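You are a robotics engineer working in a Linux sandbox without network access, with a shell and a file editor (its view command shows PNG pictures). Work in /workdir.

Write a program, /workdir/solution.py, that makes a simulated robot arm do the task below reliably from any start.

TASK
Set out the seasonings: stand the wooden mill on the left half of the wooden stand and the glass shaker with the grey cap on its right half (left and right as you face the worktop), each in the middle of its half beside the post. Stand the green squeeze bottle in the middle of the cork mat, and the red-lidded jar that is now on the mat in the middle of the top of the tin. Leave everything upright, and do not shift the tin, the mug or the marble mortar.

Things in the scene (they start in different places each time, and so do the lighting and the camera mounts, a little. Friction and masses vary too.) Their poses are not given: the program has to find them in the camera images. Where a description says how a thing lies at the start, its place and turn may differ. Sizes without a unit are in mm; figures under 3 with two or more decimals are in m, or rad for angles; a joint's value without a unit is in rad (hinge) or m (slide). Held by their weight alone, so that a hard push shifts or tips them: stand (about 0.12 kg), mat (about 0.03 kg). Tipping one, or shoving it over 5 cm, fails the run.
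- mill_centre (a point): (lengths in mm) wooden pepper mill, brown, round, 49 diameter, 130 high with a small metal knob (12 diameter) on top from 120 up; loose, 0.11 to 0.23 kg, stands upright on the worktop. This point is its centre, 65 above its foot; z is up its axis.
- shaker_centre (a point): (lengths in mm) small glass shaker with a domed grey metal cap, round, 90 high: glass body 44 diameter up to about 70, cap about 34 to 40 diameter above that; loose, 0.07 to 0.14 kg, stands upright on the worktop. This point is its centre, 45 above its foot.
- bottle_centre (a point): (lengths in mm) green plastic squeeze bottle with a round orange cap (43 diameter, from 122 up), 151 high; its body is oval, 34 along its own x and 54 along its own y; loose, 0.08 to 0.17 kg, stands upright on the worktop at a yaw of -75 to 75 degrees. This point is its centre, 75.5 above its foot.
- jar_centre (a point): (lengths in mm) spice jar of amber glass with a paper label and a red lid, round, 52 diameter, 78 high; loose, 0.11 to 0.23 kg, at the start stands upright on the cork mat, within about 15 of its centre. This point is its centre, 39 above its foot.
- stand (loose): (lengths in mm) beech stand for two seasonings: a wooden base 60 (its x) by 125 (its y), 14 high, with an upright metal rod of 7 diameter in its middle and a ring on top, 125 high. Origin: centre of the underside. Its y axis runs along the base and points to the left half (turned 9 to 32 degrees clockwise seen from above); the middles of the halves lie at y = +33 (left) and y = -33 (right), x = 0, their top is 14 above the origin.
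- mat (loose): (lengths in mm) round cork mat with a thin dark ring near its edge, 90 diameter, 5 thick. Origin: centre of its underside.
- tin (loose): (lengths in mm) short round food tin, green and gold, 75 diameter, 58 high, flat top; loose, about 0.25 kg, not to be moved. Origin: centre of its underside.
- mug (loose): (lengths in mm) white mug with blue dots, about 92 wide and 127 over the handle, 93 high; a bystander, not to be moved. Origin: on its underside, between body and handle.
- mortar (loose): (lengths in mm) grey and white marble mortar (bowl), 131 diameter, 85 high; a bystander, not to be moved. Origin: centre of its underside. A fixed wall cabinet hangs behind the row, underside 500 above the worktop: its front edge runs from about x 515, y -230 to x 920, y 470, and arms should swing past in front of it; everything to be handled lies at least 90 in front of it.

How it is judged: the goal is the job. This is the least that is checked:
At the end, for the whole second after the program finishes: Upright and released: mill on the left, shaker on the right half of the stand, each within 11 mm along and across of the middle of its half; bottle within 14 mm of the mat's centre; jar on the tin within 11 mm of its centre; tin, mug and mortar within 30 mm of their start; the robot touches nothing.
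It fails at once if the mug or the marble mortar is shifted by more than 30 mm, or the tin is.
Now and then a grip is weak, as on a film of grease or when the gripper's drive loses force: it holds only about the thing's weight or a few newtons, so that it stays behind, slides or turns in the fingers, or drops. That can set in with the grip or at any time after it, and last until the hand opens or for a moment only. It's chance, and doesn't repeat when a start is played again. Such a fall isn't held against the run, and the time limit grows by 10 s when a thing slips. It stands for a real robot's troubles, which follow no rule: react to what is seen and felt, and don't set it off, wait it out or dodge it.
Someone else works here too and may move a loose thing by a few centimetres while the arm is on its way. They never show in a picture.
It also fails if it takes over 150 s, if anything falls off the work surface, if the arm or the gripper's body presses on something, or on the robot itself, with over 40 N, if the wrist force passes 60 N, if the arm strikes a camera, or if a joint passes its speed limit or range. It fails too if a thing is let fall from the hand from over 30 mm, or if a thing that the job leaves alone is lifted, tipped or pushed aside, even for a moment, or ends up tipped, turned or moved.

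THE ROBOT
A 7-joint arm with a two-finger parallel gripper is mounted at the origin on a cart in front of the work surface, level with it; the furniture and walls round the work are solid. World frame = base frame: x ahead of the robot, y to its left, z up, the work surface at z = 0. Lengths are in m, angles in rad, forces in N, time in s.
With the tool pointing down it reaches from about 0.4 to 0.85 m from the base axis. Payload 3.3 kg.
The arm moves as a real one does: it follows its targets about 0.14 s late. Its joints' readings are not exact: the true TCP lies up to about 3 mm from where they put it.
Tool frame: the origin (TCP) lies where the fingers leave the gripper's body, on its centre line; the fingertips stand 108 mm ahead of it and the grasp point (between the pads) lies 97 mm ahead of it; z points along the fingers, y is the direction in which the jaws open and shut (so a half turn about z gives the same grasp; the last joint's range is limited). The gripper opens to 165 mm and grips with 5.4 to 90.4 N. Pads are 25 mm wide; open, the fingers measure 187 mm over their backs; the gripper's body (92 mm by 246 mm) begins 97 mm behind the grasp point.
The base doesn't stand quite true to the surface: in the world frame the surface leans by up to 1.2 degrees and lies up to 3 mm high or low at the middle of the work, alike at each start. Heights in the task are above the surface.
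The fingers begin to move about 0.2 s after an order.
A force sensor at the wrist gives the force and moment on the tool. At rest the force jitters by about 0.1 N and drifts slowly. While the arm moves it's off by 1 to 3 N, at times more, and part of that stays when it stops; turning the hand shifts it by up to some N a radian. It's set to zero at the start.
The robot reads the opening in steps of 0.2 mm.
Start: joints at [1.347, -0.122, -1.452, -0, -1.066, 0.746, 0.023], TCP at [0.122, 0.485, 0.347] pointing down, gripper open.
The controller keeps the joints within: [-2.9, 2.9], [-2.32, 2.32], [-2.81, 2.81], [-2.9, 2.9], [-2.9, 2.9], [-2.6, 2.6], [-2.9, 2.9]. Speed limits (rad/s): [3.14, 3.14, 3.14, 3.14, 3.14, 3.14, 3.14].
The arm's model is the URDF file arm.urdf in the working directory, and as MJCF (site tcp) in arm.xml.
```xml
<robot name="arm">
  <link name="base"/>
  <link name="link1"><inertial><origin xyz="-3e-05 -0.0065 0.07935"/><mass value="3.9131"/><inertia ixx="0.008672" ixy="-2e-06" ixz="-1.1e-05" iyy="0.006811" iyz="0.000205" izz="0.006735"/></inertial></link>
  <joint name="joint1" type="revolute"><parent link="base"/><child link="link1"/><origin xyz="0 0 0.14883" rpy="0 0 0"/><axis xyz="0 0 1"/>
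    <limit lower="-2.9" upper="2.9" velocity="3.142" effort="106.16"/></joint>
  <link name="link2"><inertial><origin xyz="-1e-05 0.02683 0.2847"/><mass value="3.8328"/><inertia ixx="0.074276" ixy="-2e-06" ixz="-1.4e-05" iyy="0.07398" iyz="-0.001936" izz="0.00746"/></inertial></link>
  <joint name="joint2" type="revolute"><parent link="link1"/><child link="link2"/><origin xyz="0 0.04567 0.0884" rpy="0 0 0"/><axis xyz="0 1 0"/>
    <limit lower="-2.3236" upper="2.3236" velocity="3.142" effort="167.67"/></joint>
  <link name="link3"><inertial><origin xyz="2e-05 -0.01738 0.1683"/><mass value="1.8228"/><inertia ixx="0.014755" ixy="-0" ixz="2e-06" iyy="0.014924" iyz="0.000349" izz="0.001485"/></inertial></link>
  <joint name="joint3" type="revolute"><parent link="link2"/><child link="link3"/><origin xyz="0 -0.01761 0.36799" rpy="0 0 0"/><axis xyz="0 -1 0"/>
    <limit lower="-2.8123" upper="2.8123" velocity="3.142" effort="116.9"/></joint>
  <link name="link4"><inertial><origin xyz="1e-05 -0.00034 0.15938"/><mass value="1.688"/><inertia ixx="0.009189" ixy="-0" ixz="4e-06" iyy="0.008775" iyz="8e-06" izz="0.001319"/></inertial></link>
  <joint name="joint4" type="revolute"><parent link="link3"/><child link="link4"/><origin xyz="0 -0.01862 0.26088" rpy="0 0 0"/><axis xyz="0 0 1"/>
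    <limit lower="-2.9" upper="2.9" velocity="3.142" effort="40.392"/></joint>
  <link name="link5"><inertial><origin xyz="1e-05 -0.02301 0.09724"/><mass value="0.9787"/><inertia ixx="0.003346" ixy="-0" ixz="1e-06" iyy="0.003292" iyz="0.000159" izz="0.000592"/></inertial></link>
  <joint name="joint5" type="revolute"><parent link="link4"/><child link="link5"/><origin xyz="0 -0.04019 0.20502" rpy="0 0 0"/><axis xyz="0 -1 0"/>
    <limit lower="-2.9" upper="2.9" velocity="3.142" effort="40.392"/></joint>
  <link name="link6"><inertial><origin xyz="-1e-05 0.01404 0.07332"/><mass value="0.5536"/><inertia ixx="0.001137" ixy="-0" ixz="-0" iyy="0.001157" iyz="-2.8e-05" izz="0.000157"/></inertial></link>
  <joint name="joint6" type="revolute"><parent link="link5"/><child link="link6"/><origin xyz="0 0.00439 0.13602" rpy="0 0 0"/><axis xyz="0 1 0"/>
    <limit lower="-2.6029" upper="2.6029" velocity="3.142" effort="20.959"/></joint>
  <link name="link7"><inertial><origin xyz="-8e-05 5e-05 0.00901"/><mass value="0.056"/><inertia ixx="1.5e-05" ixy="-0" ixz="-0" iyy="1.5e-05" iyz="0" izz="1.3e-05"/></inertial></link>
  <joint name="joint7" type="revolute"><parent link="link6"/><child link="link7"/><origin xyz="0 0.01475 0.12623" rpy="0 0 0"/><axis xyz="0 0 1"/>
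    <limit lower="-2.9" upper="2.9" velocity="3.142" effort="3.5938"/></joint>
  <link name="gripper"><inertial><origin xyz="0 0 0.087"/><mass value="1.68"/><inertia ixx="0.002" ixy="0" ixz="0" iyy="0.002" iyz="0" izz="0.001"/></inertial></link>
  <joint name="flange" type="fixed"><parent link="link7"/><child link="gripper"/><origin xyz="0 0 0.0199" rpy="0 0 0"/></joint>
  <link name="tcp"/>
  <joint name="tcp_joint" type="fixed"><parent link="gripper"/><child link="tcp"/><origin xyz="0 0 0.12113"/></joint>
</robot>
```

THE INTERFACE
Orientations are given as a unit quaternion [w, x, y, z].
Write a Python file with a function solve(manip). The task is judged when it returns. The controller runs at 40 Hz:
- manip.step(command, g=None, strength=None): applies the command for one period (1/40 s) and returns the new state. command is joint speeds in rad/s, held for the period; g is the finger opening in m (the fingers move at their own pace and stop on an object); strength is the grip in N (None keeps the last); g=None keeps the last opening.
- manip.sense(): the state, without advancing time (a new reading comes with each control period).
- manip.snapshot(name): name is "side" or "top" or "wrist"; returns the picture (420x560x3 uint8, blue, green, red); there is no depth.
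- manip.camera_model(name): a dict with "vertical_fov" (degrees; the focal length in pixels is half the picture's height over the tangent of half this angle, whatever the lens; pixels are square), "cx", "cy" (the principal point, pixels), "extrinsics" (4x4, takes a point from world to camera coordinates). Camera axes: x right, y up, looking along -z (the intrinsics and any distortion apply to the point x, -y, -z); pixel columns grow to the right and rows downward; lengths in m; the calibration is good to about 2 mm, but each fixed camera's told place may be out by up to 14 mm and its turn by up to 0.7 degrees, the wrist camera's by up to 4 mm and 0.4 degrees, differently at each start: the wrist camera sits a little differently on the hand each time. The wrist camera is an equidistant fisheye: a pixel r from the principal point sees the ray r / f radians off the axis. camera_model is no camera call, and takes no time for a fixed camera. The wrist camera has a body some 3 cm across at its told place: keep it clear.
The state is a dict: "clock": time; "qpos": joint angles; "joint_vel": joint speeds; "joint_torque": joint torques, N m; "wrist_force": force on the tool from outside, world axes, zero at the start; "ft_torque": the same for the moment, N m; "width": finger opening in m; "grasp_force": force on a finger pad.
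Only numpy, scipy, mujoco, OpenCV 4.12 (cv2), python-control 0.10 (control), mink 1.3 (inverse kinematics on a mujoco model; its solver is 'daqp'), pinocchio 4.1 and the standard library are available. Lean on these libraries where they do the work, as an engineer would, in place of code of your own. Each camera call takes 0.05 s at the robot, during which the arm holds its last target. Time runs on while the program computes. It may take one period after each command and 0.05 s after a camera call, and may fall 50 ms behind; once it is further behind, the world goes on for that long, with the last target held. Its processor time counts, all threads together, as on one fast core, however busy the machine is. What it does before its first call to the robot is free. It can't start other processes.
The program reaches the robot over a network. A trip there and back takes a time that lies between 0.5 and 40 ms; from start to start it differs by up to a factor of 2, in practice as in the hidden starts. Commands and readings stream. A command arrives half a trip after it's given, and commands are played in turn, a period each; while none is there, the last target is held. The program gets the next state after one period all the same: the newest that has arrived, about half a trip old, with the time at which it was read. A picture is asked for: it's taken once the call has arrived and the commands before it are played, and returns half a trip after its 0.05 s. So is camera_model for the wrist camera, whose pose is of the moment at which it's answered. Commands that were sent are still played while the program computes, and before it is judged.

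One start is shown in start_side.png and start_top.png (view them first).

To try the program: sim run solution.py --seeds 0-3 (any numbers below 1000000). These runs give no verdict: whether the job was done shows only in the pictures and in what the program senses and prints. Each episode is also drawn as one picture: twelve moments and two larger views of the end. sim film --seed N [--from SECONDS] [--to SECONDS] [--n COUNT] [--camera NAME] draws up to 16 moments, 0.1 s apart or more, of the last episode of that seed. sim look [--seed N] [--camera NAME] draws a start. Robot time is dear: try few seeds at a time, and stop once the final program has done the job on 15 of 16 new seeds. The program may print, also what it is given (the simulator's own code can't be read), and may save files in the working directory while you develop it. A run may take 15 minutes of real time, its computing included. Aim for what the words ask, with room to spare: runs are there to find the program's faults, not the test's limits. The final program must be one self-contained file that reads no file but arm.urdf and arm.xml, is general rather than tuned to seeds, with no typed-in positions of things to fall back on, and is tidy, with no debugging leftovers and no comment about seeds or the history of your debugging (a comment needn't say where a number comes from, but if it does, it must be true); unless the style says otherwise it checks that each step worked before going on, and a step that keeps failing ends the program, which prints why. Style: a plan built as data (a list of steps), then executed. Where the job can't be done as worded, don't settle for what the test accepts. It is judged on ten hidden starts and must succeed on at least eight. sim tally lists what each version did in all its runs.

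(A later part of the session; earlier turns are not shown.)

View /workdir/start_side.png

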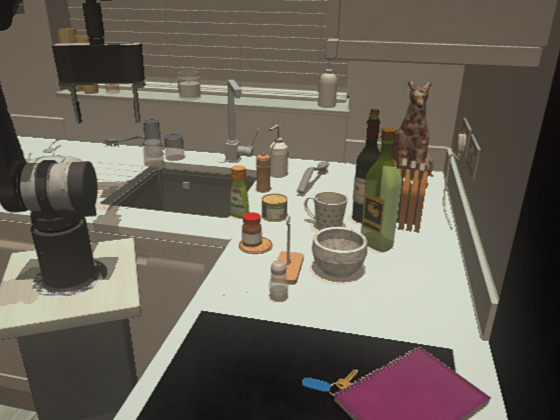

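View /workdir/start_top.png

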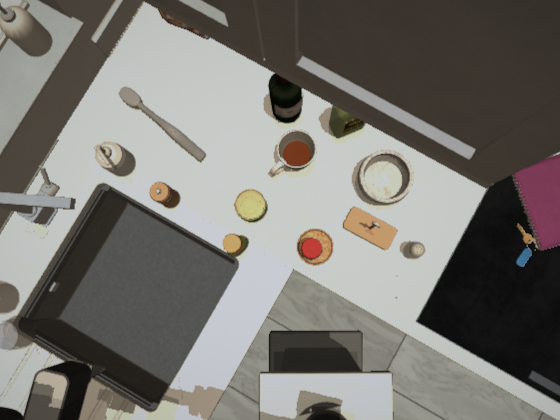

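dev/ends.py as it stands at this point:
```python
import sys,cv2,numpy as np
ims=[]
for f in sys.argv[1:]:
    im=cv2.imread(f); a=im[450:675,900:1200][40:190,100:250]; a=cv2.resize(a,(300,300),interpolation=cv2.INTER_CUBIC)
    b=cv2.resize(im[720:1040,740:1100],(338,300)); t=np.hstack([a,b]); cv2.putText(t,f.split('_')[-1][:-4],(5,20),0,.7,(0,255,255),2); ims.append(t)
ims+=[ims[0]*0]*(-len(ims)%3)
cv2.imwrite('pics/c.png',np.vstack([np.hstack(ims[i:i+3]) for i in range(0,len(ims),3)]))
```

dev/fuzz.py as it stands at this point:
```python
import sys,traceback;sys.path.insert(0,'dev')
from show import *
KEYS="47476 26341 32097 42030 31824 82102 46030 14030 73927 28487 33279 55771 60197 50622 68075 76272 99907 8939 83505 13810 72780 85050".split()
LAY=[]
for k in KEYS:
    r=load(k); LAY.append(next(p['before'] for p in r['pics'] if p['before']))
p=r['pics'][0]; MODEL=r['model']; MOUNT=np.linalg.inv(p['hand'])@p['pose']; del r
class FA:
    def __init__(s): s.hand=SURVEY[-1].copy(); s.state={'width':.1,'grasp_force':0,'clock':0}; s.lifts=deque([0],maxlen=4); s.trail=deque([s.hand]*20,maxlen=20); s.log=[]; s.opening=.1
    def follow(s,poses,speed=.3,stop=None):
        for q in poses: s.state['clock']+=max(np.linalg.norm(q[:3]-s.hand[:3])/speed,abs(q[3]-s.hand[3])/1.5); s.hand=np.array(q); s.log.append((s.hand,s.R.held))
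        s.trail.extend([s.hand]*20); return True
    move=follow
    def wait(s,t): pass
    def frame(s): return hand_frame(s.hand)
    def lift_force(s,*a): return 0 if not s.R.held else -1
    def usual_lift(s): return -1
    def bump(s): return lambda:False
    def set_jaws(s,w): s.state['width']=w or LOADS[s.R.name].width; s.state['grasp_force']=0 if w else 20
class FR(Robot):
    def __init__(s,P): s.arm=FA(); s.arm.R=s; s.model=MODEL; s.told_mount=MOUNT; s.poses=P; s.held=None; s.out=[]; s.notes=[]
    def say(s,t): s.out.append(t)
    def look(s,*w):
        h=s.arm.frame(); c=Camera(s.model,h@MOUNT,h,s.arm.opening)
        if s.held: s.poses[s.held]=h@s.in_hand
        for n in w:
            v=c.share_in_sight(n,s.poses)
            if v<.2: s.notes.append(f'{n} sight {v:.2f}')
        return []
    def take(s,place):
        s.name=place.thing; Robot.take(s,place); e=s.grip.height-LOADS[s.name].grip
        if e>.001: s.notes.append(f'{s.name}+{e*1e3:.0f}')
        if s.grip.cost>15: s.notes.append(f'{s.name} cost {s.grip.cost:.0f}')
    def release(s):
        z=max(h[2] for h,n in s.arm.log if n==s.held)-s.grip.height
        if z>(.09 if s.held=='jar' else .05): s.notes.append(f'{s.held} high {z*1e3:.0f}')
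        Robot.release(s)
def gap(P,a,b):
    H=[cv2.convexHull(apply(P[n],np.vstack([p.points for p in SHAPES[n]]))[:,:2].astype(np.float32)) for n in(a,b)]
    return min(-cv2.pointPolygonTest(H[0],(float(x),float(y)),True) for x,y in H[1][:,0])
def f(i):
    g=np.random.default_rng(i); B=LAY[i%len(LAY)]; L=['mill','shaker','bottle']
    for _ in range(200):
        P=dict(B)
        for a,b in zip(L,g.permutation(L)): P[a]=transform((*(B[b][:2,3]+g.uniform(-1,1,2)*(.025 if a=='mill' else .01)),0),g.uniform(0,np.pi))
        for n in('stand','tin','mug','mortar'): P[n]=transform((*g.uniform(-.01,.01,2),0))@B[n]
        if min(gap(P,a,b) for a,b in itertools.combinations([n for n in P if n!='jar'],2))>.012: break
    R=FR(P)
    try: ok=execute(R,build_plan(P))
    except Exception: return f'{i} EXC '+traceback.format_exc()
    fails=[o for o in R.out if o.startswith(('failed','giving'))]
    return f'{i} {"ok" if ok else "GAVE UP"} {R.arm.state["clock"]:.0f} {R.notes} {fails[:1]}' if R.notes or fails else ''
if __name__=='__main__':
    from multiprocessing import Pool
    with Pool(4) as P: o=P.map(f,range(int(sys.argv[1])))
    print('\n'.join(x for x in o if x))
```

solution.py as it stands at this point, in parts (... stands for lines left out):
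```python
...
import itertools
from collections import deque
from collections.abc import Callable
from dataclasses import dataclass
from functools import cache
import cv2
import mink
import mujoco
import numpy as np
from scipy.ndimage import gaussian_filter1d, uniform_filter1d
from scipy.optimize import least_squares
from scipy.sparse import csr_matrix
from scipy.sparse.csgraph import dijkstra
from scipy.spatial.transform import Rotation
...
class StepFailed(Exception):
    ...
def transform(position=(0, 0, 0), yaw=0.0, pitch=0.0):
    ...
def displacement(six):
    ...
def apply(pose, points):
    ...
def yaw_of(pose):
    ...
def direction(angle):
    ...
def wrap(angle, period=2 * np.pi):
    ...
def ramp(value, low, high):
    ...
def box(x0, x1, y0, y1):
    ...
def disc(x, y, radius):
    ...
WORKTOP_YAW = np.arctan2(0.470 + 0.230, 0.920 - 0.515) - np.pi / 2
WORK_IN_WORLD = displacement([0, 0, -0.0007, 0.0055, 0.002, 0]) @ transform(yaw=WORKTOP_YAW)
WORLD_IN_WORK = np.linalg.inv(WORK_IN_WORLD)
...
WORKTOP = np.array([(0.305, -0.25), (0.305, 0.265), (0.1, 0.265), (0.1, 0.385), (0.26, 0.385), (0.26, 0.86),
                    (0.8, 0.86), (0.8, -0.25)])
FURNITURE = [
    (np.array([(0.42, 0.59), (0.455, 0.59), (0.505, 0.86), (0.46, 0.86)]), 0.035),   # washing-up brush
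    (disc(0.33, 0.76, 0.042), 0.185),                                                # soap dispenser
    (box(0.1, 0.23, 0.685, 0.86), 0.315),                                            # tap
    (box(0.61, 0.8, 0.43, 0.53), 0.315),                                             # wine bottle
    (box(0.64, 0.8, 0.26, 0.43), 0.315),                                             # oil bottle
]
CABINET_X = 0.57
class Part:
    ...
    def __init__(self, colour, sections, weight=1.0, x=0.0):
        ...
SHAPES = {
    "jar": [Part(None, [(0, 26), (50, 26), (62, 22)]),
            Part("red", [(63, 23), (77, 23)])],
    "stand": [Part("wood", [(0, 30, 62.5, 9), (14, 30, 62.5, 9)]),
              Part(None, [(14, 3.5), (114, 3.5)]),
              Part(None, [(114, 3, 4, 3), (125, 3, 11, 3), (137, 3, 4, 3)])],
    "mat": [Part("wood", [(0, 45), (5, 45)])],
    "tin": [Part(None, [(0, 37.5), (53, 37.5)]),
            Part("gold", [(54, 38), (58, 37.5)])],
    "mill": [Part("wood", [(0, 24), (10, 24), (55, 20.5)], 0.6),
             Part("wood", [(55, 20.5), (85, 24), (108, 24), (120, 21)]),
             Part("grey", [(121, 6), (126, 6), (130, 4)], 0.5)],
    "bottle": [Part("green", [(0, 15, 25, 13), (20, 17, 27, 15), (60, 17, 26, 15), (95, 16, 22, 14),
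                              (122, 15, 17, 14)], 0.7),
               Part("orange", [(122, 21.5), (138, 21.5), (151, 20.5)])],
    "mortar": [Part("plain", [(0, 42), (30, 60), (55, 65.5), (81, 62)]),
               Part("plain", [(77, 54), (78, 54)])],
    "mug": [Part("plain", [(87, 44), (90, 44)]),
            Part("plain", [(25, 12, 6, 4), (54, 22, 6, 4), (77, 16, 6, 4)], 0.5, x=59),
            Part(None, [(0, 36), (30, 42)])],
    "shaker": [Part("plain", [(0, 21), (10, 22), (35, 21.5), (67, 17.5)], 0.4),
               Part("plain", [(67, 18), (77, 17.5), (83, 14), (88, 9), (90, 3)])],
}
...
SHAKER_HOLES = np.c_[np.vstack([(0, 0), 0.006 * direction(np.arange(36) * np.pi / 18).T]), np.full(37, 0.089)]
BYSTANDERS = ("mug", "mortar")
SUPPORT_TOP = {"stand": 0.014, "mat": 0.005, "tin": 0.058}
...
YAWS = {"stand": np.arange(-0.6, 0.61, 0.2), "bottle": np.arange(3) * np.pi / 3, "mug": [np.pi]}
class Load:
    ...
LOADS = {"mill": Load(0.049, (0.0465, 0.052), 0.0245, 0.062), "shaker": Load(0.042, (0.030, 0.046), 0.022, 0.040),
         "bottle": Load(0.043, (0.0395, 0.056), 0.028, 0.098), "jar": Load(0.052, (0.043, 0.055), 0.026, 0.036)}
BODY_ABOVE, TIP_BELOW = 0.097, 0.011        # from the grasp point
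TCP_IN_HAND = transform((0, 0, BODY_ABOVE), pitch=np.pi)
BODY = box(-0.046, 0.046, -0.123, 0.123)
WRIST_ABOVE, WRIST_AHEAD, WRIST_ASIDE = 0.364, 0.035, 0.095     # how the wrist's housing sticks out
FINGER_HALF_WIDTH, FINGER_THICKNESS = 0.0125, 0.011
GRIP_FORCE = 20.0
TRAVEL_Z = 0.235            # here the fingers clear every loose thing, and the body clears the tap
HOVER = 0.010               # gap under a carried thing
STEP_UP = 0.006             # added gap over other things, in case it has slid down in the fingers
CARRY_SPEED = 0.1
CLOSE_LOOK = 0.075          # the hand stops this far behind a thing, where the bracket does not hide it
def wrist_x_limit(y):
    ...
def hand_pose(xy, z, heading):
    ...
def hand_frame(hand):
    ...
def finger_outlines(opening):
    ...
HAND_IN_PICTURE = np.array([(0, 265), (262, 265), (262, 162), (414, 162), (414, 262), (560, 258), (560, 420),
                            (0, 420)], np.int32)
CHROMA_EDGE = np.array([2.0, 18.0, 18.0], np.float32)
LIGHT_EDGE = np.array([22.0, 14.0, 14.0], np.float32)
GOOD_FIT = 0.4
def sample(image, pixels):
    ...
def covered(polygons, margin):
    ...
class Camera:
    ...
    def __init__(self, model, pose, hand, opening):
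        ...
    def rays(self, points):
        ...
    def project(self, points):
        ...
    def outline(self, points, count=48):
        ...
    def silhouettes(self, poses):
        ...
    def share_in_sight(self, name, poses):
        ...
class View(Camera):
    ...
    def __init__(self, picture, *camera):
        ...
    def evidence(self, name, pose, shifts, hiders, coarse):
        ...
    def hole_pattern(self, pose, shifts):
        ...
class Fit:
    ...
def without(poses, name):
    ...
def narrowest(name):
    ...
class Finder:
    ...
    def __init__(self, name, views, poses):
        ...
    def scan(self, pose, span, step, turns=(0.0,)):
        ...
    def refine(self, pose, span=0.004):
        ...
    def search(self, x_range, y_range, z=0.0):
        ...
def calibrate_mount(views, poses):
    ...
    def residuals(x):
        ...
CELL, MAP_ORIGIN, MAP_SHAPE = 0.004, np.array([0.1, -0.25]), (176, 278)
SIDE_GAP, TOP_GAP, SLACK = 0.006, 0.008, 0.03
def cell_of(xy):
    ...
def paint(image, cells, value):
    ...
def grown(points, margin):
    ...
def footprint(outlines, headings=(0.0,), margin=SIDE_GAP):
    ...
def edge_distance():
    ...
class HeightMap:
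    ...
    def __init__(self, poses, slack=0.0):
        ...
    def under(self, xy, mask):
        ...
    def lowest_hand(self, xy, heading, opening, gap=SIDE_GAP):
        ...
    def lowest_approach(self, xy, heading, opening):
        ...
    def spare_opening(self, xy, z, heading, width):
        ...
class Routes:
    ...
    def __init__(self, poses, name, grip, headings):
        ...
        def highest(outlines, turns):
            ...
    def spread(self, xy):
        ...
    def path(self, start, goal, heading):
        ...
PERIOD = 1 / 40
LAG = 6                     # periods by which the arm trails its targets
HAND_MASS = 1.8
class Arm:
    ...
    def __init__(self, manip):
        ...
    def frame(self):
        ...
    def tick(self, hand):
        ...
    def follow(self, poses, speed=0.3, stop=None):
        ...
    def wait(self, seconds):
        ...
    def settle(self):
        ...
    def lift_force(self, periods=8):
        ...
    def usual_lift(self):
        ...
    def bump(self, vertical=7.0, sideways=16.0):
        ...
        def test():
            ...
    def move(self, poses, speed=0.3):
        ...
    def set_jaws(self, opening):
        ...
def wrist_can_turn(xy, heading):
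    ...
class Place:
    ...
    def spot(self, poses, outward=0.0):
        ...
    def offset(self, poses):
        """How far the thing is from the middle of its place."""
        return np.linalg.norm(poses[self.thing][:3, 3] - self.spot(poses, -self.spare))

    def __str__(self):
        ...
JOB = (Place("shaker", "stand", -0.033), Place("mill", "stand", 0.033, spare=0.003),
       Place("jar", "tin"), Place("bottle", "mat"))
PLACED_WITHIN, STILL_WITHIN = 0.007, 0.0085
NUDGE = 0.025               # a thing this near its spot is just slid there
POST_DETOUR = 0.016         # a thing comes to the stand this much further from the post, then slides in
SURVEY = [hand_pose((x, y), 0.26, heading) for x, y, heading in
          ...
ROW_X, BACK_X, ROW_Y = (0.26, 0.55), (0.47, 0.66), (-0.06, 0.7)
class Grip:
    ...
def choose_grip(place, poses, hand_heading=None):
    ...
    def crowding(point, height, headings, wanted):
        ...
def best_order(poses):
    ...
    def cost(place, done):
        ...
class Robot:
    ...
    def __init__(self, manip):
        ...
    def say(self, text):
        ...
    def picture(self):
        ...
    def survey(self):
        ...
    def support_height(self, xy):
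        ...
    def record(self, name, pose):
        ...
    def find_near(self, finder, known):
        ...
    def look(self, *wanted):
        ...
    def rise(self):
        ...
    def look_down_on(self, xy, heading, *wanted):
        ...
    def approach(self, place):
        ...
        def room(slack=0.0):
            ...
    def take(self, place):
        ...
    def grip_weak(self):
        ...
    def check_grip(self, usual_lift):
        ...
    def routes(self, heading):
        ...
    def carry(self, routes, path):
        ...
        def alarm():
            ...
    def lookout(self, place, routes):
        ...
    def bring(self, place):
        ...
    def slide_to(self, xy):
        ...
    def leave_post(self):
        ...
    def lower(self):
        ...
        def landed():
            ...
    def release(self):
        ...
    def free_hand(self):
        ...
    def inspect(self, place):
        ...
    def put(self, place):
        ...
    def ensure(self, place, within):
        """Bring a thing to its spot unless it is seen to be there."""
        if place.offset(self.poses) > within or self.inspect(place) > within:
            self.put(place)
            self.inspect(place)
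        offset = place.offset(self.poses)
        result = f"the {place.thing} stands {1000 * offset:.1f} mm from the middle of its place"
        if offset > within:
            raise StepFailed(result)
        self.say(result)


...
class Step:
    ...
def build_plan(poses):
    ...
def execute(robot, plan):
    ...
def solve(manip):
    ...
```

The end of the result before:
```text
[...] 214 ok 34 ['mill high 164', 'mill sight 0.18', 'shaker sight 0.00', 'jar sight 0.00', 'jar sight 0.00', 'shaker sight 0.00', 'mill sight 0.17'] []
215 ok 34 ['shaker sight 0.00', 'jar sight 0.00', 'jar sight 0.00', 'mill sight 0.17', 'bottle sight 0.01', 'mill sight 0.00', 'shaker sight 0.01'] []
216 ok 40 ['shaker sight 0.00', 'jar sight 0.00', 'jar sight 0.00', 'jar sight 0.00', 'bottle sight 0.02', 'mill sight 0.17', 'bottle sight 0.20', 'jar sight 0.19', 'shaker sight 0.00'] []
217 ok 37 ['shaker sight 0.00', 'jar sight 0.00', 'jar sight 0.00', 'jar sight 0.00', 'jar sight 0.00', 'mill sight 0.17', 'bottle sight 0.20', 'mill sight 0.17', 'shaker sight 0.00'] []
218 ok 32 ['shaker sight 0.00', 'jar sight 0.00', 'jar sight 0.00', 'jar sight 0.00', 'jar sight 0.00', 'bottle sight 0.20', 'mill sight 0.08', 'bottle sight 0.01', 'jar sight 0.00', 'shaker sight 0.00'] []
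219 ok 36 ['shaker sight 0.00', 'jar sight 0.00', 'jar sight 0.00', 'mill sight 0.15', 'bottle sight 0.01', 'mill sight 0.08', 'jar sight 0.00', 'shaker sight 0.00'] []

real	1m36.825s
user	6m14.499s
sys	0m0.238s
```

```bash
cd /workdir && sed -i 's/if v<.2: s.notes/if False: s.notes/' dev/fuzz.py && OMP_NUM_THREADS=1 python dev/fuzz.py 220 | cut -c1-200
```

```text
3 ok 41 ['mill high 164'] []
6 ok 39 ['shaker high 186'] []
14 ok 43 ['bottle high 58'] []
16 ok 40 ['bottle high 74'] []
31 ok 39 ['mill high 74'] []
46 ok 40 ['jar high 120', 'mill high 98'] []
53 ok 31 ['mill high 74'] []
59 ok 38 ['mill cost 22'] []
60 ok 34 ['shaker+24'] []
61 ok 37 ['shaker+12'] []
62 ok 37 ['shaker+24'] []
68 ok 37 ['mill high 111'] []
70 ok 36 ['shaker+12'] []
75 ok 36 ['mill high 74'] []
76 ok 33 ['shaker high 99'] []
81 ok 40 ['mill cost 23'] []
87 ok 34 ['jar+24'] []
90 ok 39 ['mill high 98'] []
99 ok 40 ['shaker+12'] []
102 ok 39 ['mill high 94'] []
114 ok 33 ['shaker+12'] []
124 ok 38 ['mill high 94'] []
131 ok 40 ['jar high 120'] []
134 ok 38 ['mill high 98'] []
135 ok 41 ['shaker high 186'] []
139 ok 36 ['bottle high 102'] []
148 ok 30 ['mill high 51'] []
149 ok 34 ['shaker+12'] []
156 ok 36 ['shaker+12', 'mill high 52'] []
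158 ok 35 ['shaker+12'] []
160 ok 37 ['shaker high 186'] []
163 ok 35 ['mill high 74'] []
165 ok 39 ['shaker+24'] []
168 ok 35 ['shaker high 74', 'mill high 74'] []
170 ok 40 ['mill high 51'] []
172 ok 29 ['mill high 51'] []
175 ok 34 ['jar+24'] []
178 ok 36 ['mill high 98'] []
184 ok 30 ['mill+12'] []
190 ok 41 ['mill high 94'] []
193 ok 35 ['shaker+12'] []
194 ok 39 ['shaker+24'] []
199 ok 41 ['shaker cost 22', 'shaker high 74', 'mill high 164'] []
200 ok 36 ['mill high 98'] []
202 ok 41 ['mill high 153'] []
207 ok 35 ['mill high 74'] []
212 ok 37 ['shaker high 116', 'mill high 94'] []
214 ok 34 ['mill high 164'] []
```

```bash
cd /workdir && cat > dev/fz3.py <<'E'
import sys;sys.path.insert(0,'dev')
import fuzz; from fuzz import *
ot=FR.take
def take(s,place):
    P=dict(s.poses); ot(s,place)
    if s.grip.cost>15:
        g=place.spot(P); L=LOADS[place.thing]; print(place,s.grip,g)
        pts=np.vstack([o@transform(yaw=s.grip.leave_heading)[:2,:2].T+g[:2] for o in finger_outlines(L.width+.01)])
        for n in without(P,place.thing):
            rest={m:P[m] for m in P if m not in(n,place.thing)}
            if HeightMap(rest).spare_opening(g[:2],g[2]+s.grip.height,s.grip.leave_heading,L.width):
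                d=min(-cv2.pointPolygonTest(cv2.convexHull(apply(P[n],part.points)[:,:2].astype(np.float32)),(float(x),float(y)),True) for part in SHAPES[n] for x,y in pts)
                print('  blocked by',n,'finger gap',round(d*1e3,1),'top',max(p.points[:,2].max() for p in SHAPES[n]),'body z',g[2]+s.grip.height+BODY_ABOVE)
        print('  take spare',HeightMap(without(P,place.thing)).spare_opening(P[place.thing][:2,3],s.grip.height,s.grip.take_heading,L.width))
FR.take=take
for i in (59,81,199): print(f(i))
E
OMP_NUM_THREADS=1 python dev/fz3.py; sim run solution.py --seeds 200 | grep -v -E " s  (stand|check|survey|leave)" | sed 's/ from the middle of its place//'
```

```text
stand the mill on the stand Grip(height=0.062, take_heading=np.float64(1.0923302723290806), leave_heading=np.float64(1.0923302723290806), cost=np.float64(22.163441277566612)) [0.443 0.216 0.014]
  blocked by mortar finger gap 6.3 top 0.081 body z 0.173
  take spare 0.06
59 ok 38 ['mill cost 22'] []
stand the mill on the stand Grip(height=0.062, take_heading=np.float64(1.6159290479273793), leave_heading=np.float64(1.6159290479273793), cost=np.float64(22.94114897792123)) [0.453 0.217 0.014]
  blocked by mortar finger gap 6.1 top 0.081 body z 0.173
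  take spare 0.06
81 ok 40 ['mill cost 23'] []
stand the shaker on the stand Grip(height=0.04, take_heading=np.float64(1.1923302723290805), leave_heading=np.float64(1.1923302723290805), cost=np.float64(22.390706094256874)) [0.465 0.424 0.014]
  blocked by mug finger gap 5.0 top 0.09 body z 0.151
  take spare 0.06
199 ok 41 ['shaker cost 22', 'shaker high 74', 'mill high 164'] []
seed 200: ran (100.53 s, 10.62 s of it while the program computed)
  peaks (forces smoothed over 0.04 s; joint_speed as a share of its limit): {'wrist_N': 16.46, 'joint_speed': 0.68}
  printed:
     34.6 s  the jar stands 1.4 mm
     48.4 s  the bottle stands 2.3 mm
     64.2 s  the shaker stands 1.7 mm
     73.3 s  failed: the mill slipped
     95.5 s  the mill stands 2.3 mm
     96.5 s  the shaker stands 2.4 mm
     97.7 s  the bottle stands 1.7 mm
     99.2 s  the jar stands 2.5 mm
     99.2 s  done
seed 200 drawn, picture: /workdir/pics/film_45_200.png
1 run
```

```bash
cd /workdir && md5sum solution.py; cat > dev/val.sh <<'E'
sim run solution.py --seeds $1 | tee -a dev/val.log | grep -v -E " s  (stand|check|survey|leave)|drawn|printed" | sed 's/ from the middle of its place//; s/(forces.*limit)//'; sim tally | tail -1
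E
sh dev/val.sh 300-303; OMP_NUM_THREADS=1 python dev/ends.py pics/film_*_30[0-3].png pics/film_45_200.png
```

View /workdir/pics/c.png

```text
e6e55bd84008e072dc6c603737325990  solution.py
seed 300: ran (85.66 s, 9.94 s of it while the program computed)
  peaks : {'wrist_N': 16.15, 'joint_speed': 0.59}; upsets: ['mill was moved 15 mm at 23.9 s']
     34.8 s  the mill is 14 mm from where it was expected
     34.8 s  the shaker stands 2.4 mm
     51.0 s  the mill stands 3.7 mm
     66.5 s  the jar stands 2.6 mm
     80.2 s  the bottle stands 1.7 mm
     81.7 s  the jar stands 2.1 mm
     83.3 s  the mill stands 2.8 mm
     84.3 s  the shaker stands 2.3 mm
     84.3 s  done
seed 301: ran (89.11 s, 10.16 s of it while the program computed)
  peaks : {'wrist_N': 13.05, 'joint_speed': 0.68}; upsets: ['mill was moved 23 mm at 35.8 s']
     33.8 s  the shaker stands 0.9 mm
     50.5 s  the jar stands 1.9 mm
     51.9 s  the mill is 22 mm from where it was expected
     63.8 s  the bottle stands 1.3 mm
     82.7 s  the mill stands 2.5 mm
     84.7 s  the bottle stands 1.6 mm
     86.2 s  the jar stands 0.8 mm
     87.7 s  the shaker stands 0.5 mm
     87.7 s  done
seed 302: ran (109.16 s, 10.68 s of it while the program computed)
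  peaks : {'wrist_N': 14.5, 'joint_speed': 0.73}; upsets: ['mill was moved 35 mm at 2.7 s']
     26.7 s  failed: the jar slid down or touched something
     46.8 s  the jar stands 1.2 mm
     61.8 s  the mill stands 2.2 mm
     69.2 s  failed: the grip on the shaker does not hold
     88.8 s  the shaker stands 2.0 mm
    103.8 s  the bottle stands 1.0 mm
    105.1 s  the shaker stands 2.4 mm
    106.2 s  the mill stands 5.5 mm
    107.8 s  the jar stands 1.7 mm
    107.8 s  done
seed 303: ran (85.98 s, 10.67 s of it while the program computed)
  peaks : {'wrist_N': 15.37, 'joint_speed': 0.64}
     34.5 s  the shaker stands 3.0 mm
     50.8 s  the mill stands 1.8 mm
     66.0 s  the jar stands 0.9 mm
     81.0 s  the bottle stands 1.8 mm
     82.2 s  the jar stands 1.5 mm
     83.6 s  the mill stands 1.2 mm
     84.7 s  the shaker stands 2.6 mm
     84.7 s  done
4 run
version 15, solution.py as it stands: 5 runs, on seeds 200,300-303; peak wrist force 16 N, highest fall 0 mm, largest shift of a thing to be left alone 0 mm
```

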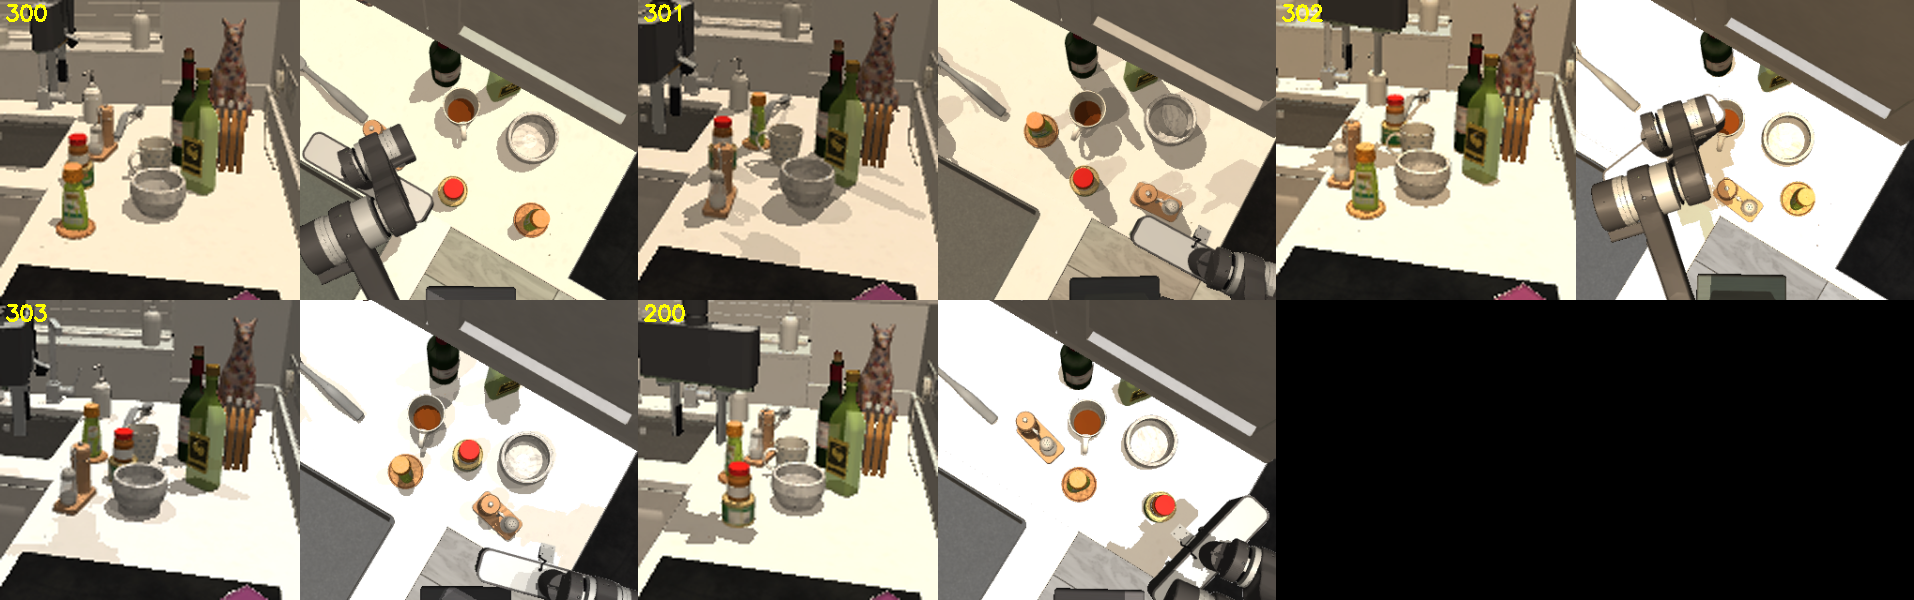

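```bash
cd /workdir && sim film --seed 302 --from 24.5 --to 29 --n 12 --camera wrist; sh dev/val.sh 304-309; OMP_NUM_THREADS=1 python dev/ends.py pics/film_*_30[4-9].png
```

View /workdir/pics/part_8_302.png

View /workdir/pics/c.png

```text
picture: /workdir/pics/part_8_302.png
seed 304: ran (94.84 s, 10.09 s of it while the program computed)
  peaks : {'wrist_N': 13.4, 'joint_speed': 0.59}
     36.1 s  the jar stands 1.6 mm
     50.3 s  the bottle stands 0.6 mm
     58.9 s  stopped to weigh the mill
     69.4 s  the mill stands 2.0 mm
     89.6 s  the shaker stands 0.9 mm
     90.7 s  the mill stands 2.2 mm
     91.8 s  the bottle stands 1.1 mm
     93.5 s  the jar stands 2.7 mm
     93.5 s  done
seed 305: ran (120.33 s, 11.36 s of it while the program computed)
  peaks : {'wrist_N': 13.1, 'joint_speed': 0.59}; upsets: ['mill was moved 32 mm at 20.5 s']
     29.3 s  failed: the jar slipped
     39.6 s  failed: the grip on the jar does not hold
     59.0 s  the jar stands 0.4 mm
     61.7 s  the mill is 32 mm from where it was expected
     84.3 s  the mill stands 3.1 mm
     96.8 s  the bottle stands 0.6 mm
    114.4 s  the shaker stands 1.1 mm
    115.8 s  the bottle stands 0.6 mm
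    117.2 s  the mill stands 1.6 mm
    119.0 s  the jar stands 1.7 mm
    119.0 s  done
seed 306: ran (111.67 s, 10.36 s of it while the program computed)
  peaks : {'wrist_N': 14.23, 'joint_speed': 0.59}; upsets: ['mill was moved 31 mm at 19.7 s']
     21.4 s  the mill is 31 mm from where it was expected
     34.6 s  the jar stands 0.5 mm
     53.6 s  the mill stands 2.1 mm
     60.6 s  failed: the grip on the bottle does not hold
     73.4 s  failed: the bottle slipped
     88.8 s  the bottle stands 1.4 mm
    105.3 s  the shaker stands 2.2 mm
    107.0 s  the bottle stands 1.0 mm
    109.0 s  the mill stands 3.1 mm
    110.4 s  the jar stands 1.3 mm
    110.4 s  done
seed 307: ran (86.3 s, 10.42 s of it while the program computed)
  peaks : {'wrist_N': 13.28, 'joint_speed': 0.71}
     33.7 s  the shaker stands 3.3 mm
     50.9 s  the mill stands 3.6 mm
     67.0 s  the jar stands 0.8 mm
     81.0 s  the bottle stands 2.4 mm
     82.6 s  the jar stands 2.6 mm
     83.9 s  the mill stands 2.6 mm
     85.0 s  the shaker stands 4.2 mm
     85.0 s  done
seed 308: ran (108.57 s, 10.72 s of it while the program computed)
  peaks : {'wrist_N': 14.82, 'joint_speed': 0.59}; upsets: ['mill was moved 21 mm at 21.6 s']
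     22.2 s  the mill is 23 mm from where it was expected
     36.7 s  the mill stands 2.1 mm
     51.2 s  the jar stands 0.8 mm
     60.0 s  failed: the shaker slipped
     77.9 s  the shaker stands 1.4 mm
     85.0 s  failed: the grip on the bottle does not hold
    102.5 s  the bottle stands 0.3 mm
    103.8 s  the shaker stands 2.8 mm
    105.4 s  the jar stands 1.6 mm
    107.3 s  the mill stands 4.1 mm
    107.3 s  done
seed 309: ran (91.66 s, 9.76 s of it while the program computed)
  peaks : {'wrist_N': 14.42, 'joint_speed': 0.59}
     34.3 s  the mill stands 2.9 mm
     51.5 s  the jar stands 0.2 mm
     68.4 s  the shaker stands 3.3 mm
     86.0 s  the bottle stands 1.0 mm
     87.8 s  the shaker stands 2.3 mm
     88.9 s  the jar stands 1.0 mm
     90.2 s  the mill stands 4.6 mm
     90.2 s  done
6 run
version 15, solution.py as it stands: 11 runs, on seeds 200,300-309; peak wrist force 16 N, highest fall 0 mm, largest shift of a thing to be left alone 0 mm
```

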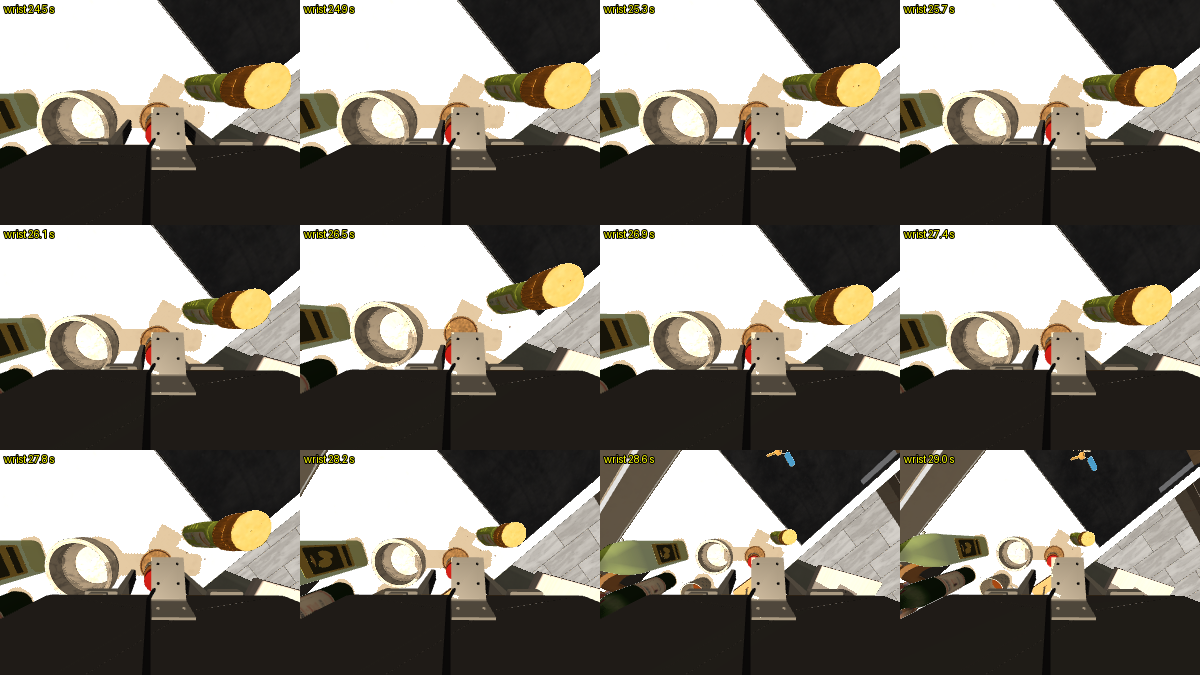

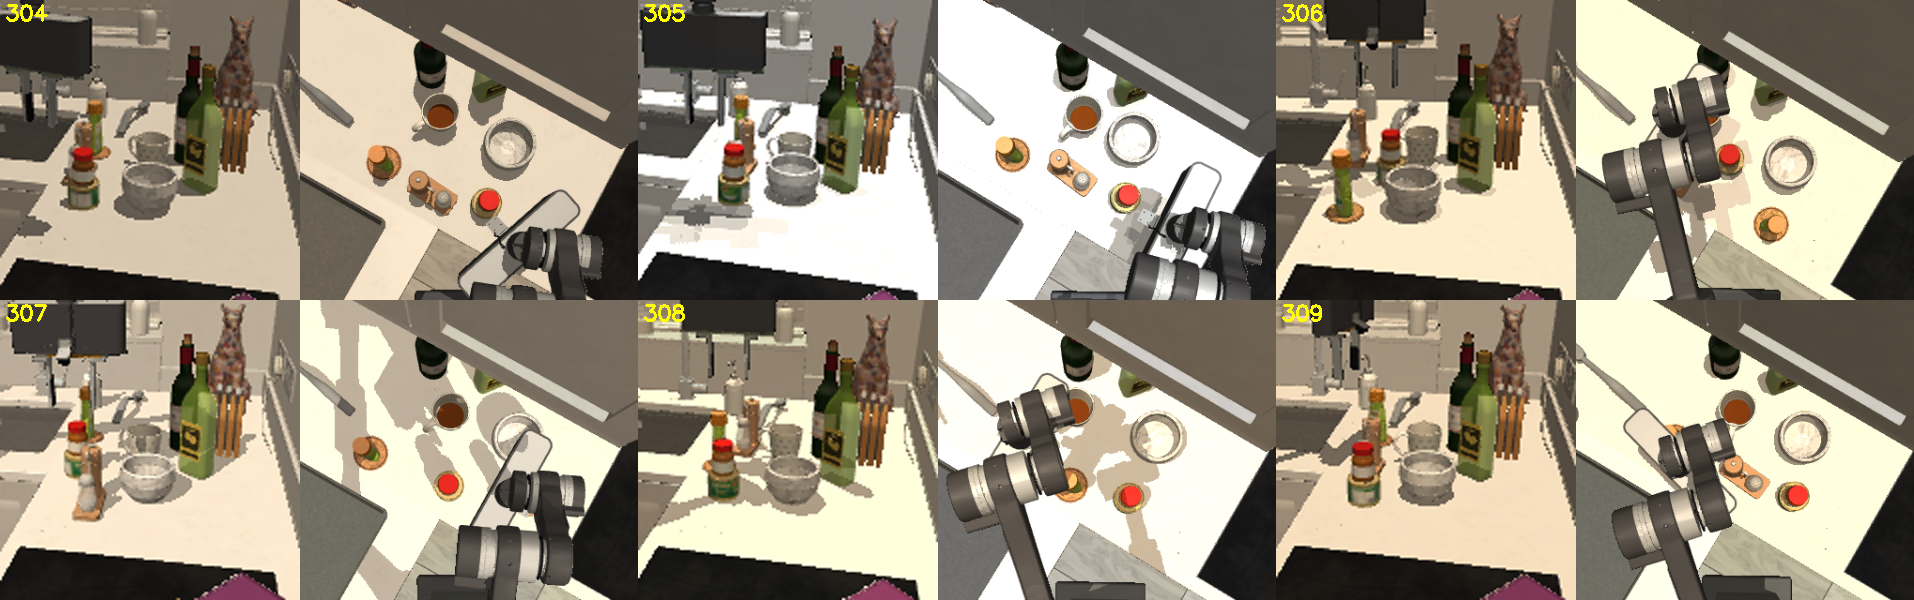

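```bash
cd /workdir && sh dev/val.sh 310-315; OMP_NUM_THREADS=1 python dev/ends.py pics/film_*_31[0-5].png
```

View /workdir/pics/c.png

```text
seed 310: ran (89.78 s, 9.82 s of it while the program computed)
  peaks : {'wrist_N': 14.24, 'joint_speed': 0.68}
     34.0 s  the jar stands 1.2 mm
     47.2 s  the bottle stands 1.1 mm
     64.2 s  the shaker stands 2.2 mm
     85.0 s  the mill stands 2.7 mm
     86.0 s  the shaker stands 1.2 mm
     87.3 s  the bottle stands 1.4 mm
     88.5 s  the jar stands 1.2 mm
     88.5 s  done
seed 311: ran (117.51 s, 9.22 s of it while the program computed)
  peaks : {'wrist_N': 13.74, 'joint_speed': 0.7}
     34.7 s  the jar stands 1.8 mm
     43.0 s  failed: the grip on the shaker does not hold
     51.8 s  failed: the grip on the shaker does not hold
     69.7 s  the shaker stands 1.9 mm
     75.6 s  failed: the grip on the bottle does not hold
     90.7 s  the bottle stands 1.7 mm
    111.5 s  the mill stands 2.3 mm
    113.0 s  the bottle stands 3.2 mm
    114.1 s  the shaker stands 0.9 mm
    116.2 s  the jar stands 1.8 mm
    116.2 s  done
seed 312: ran (100.83 s, 10.68 s of it while the program computed)
  peaks : {'wrist_N': 12.79, 'joint_speed': 0.59}; upsets: ['mill was moved 31 mm at 22.2 s']
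     25.9 s  failed: the grip on the shaker does not hold
     42.6 s  the shaker stands 1.3 mm
     59.3 s  the jar stands 1.5 mm
     62.2 s  the mill is 30 mm from where it was expected
     78.3 s  the mill stands 2.8 mm
     95.7 s  the bottle stands 1.6 mm
     97.4 s  the mill stands 1.5 mm
     98.6 s  the jar stands 1.0 mm
     99.5 s  the shaker stands 1.1 mm
     99.5 s  done
seed 313: ran (105.32 s, 10.32 s of it while the program computed)
  peaks : {'wrist_N': 14.4, 'joint_speed': 0.7}; upsets: ['mill was moved 16 mm at 9.1 s']
     20.9 s  the mill is 14 mm from where it was expected
     35.7 s  the jar stands 0.6 mm
     52.1 s  the bottle stands 1.1 mm
     68.8 s  the shaker stands 4.6 mm
     80.3 s  failed: the mill slipped
     99.9 s  the mill stands 3.4 mm
    100.9 s  the shaker stands 3.4 mm
    102.7 s  the bottle stands 1.9 mm
    104.0 s  the jar stands 1.0 mm
    104.0 s  done
seed 314: ran (86.37 s, 9.66 s of it while the program computed)
  peaks : {'wrist_N': 16.61, 'joint_speed': 0.59}; upsets: ['mill was moved 18 mm at 36.9 s']
     34.1 s  the shaker stands 0.6 mm
     49.0 s  the jar stands 1.8 mm
     51.5 s  the mill is 18 mm from where it was expected
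     65.8 s  the mill stands 6.3 mm
     80.7 s  the bottle stands 0.8 mm
     81.7 s  the mill stands 6.3 mm
     83.2 s  the jar stands 0.7 mm
     85.0 s  the shaker stands 1.3 mm
     85.0 s  done
seed 315: ran (118.92 s, 10.97 s of it while the program computed)
  peaks : {'wrist_N': 16.27, 'joint_speed': 0.67}
     35.3 s  the mill stands 3.3 mm
     42.8 s  failed: the grip on the jar does not hold
     60.0 s  the jar stands 1.3 mm
     67.3 s  failed: the grip on the shaker does not hold
     86.9 s  the shaker stands 1.7 mm
     94.3 s  failed: the grip on the bottle does not hold
    112.5 s  the bottle stands 0.6 mm
    113.9 s  the shaker stands 0.6 mm
    115.6 s  the jar stands 1.2 mm
    117.5 s  the mill stands 3.0 mm
    117.5 s  done
6 run
version 15, solution.py as it stands: 17 runs, on seeds 200,300-315; peak wrist force 17 N, highest fall 0 mm, largest shift of a thing to be left alone 0 mm
```

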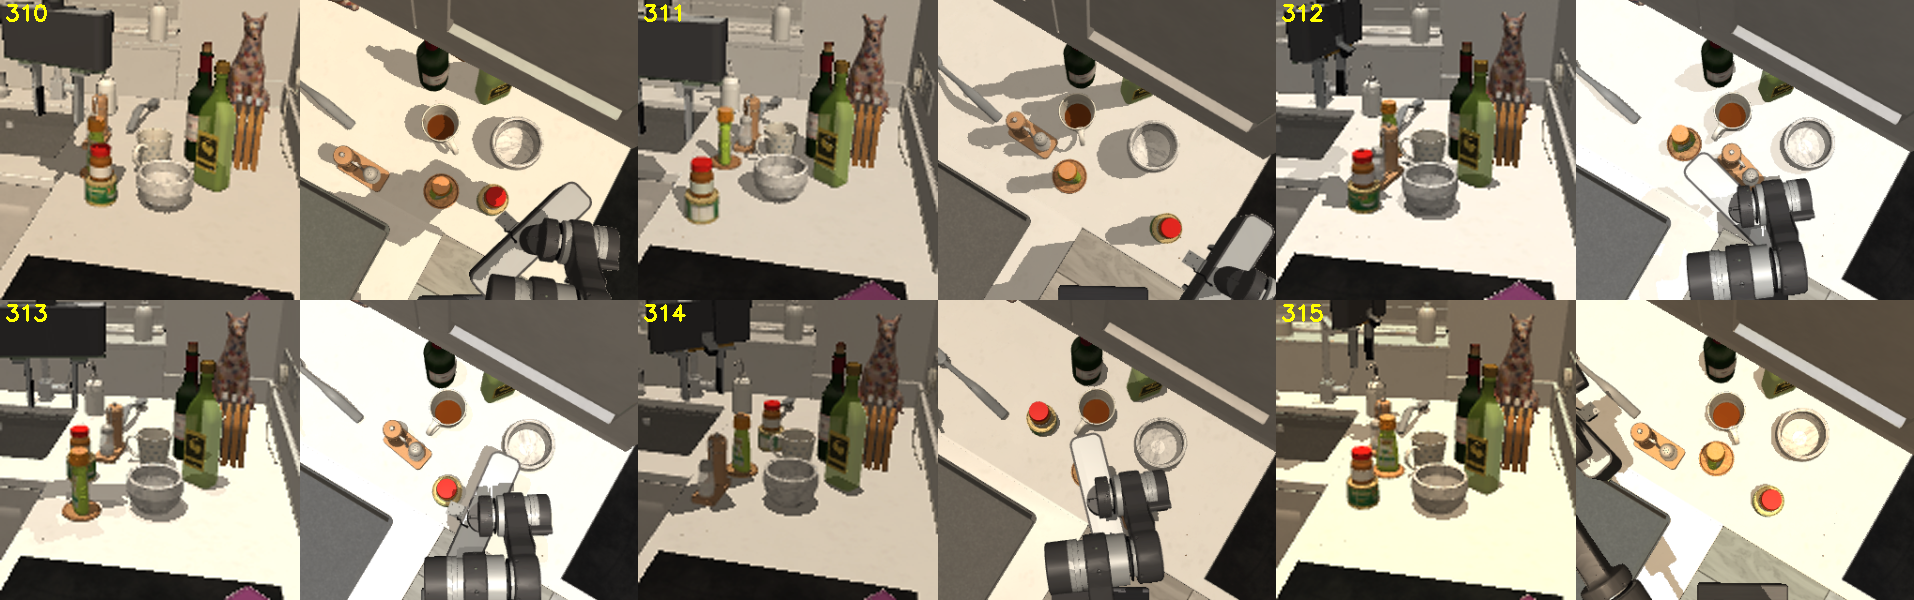

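```bash
cd /workdir && md5sum solution.py; grep -n -i -E "seed|debug|todo|pickle|open\(|imwrite" solution.py; awk 'length>120' solution.py; grep -c "failed:" dev/val.log; grep -c "was moved" dev/val.log; grep -c " s  done" dev/val.log; sim tally | tail -6
```

```text
e6e55bd84008e072dc6c603737325990  solution.py
16
9
16
version 10, dev/rec.py: 1 runs, on seeds 20; peak wrist force 16 N, highest fall 0 mm, largest shift of a thing to be left alone 0 mm
version 11, solution.py: 4 runs, on seeds 100-103; peak wrist force 16 N, highest fall 0 mm, largest shift of a thing to be left alone 0 mm
version 12, solution.py: 4 runs, on seeds 104-107; peak wrist force 14 N, highest fall 0 mm, largest shift of a thing to be left alone 0 mm
version 13, dev/rec.py: 1 runs, on seeds 106; peak wrist force 14 N, highest fall 0 mm, largest shift of a thing to be left alone 0 mm
version 14, solution.py: 4 runs, on seeds 200-203; peak wrist force 15 N, highest fall 0 mm, largest shift of a thing to be left alone 0 mm
version 15, solution.py as it stands: 17 runs, on seeds 200,300-315; peak wrist force 17 N, highest fall 0 mm, largest shift of a thing to be left alone 0 mm
```

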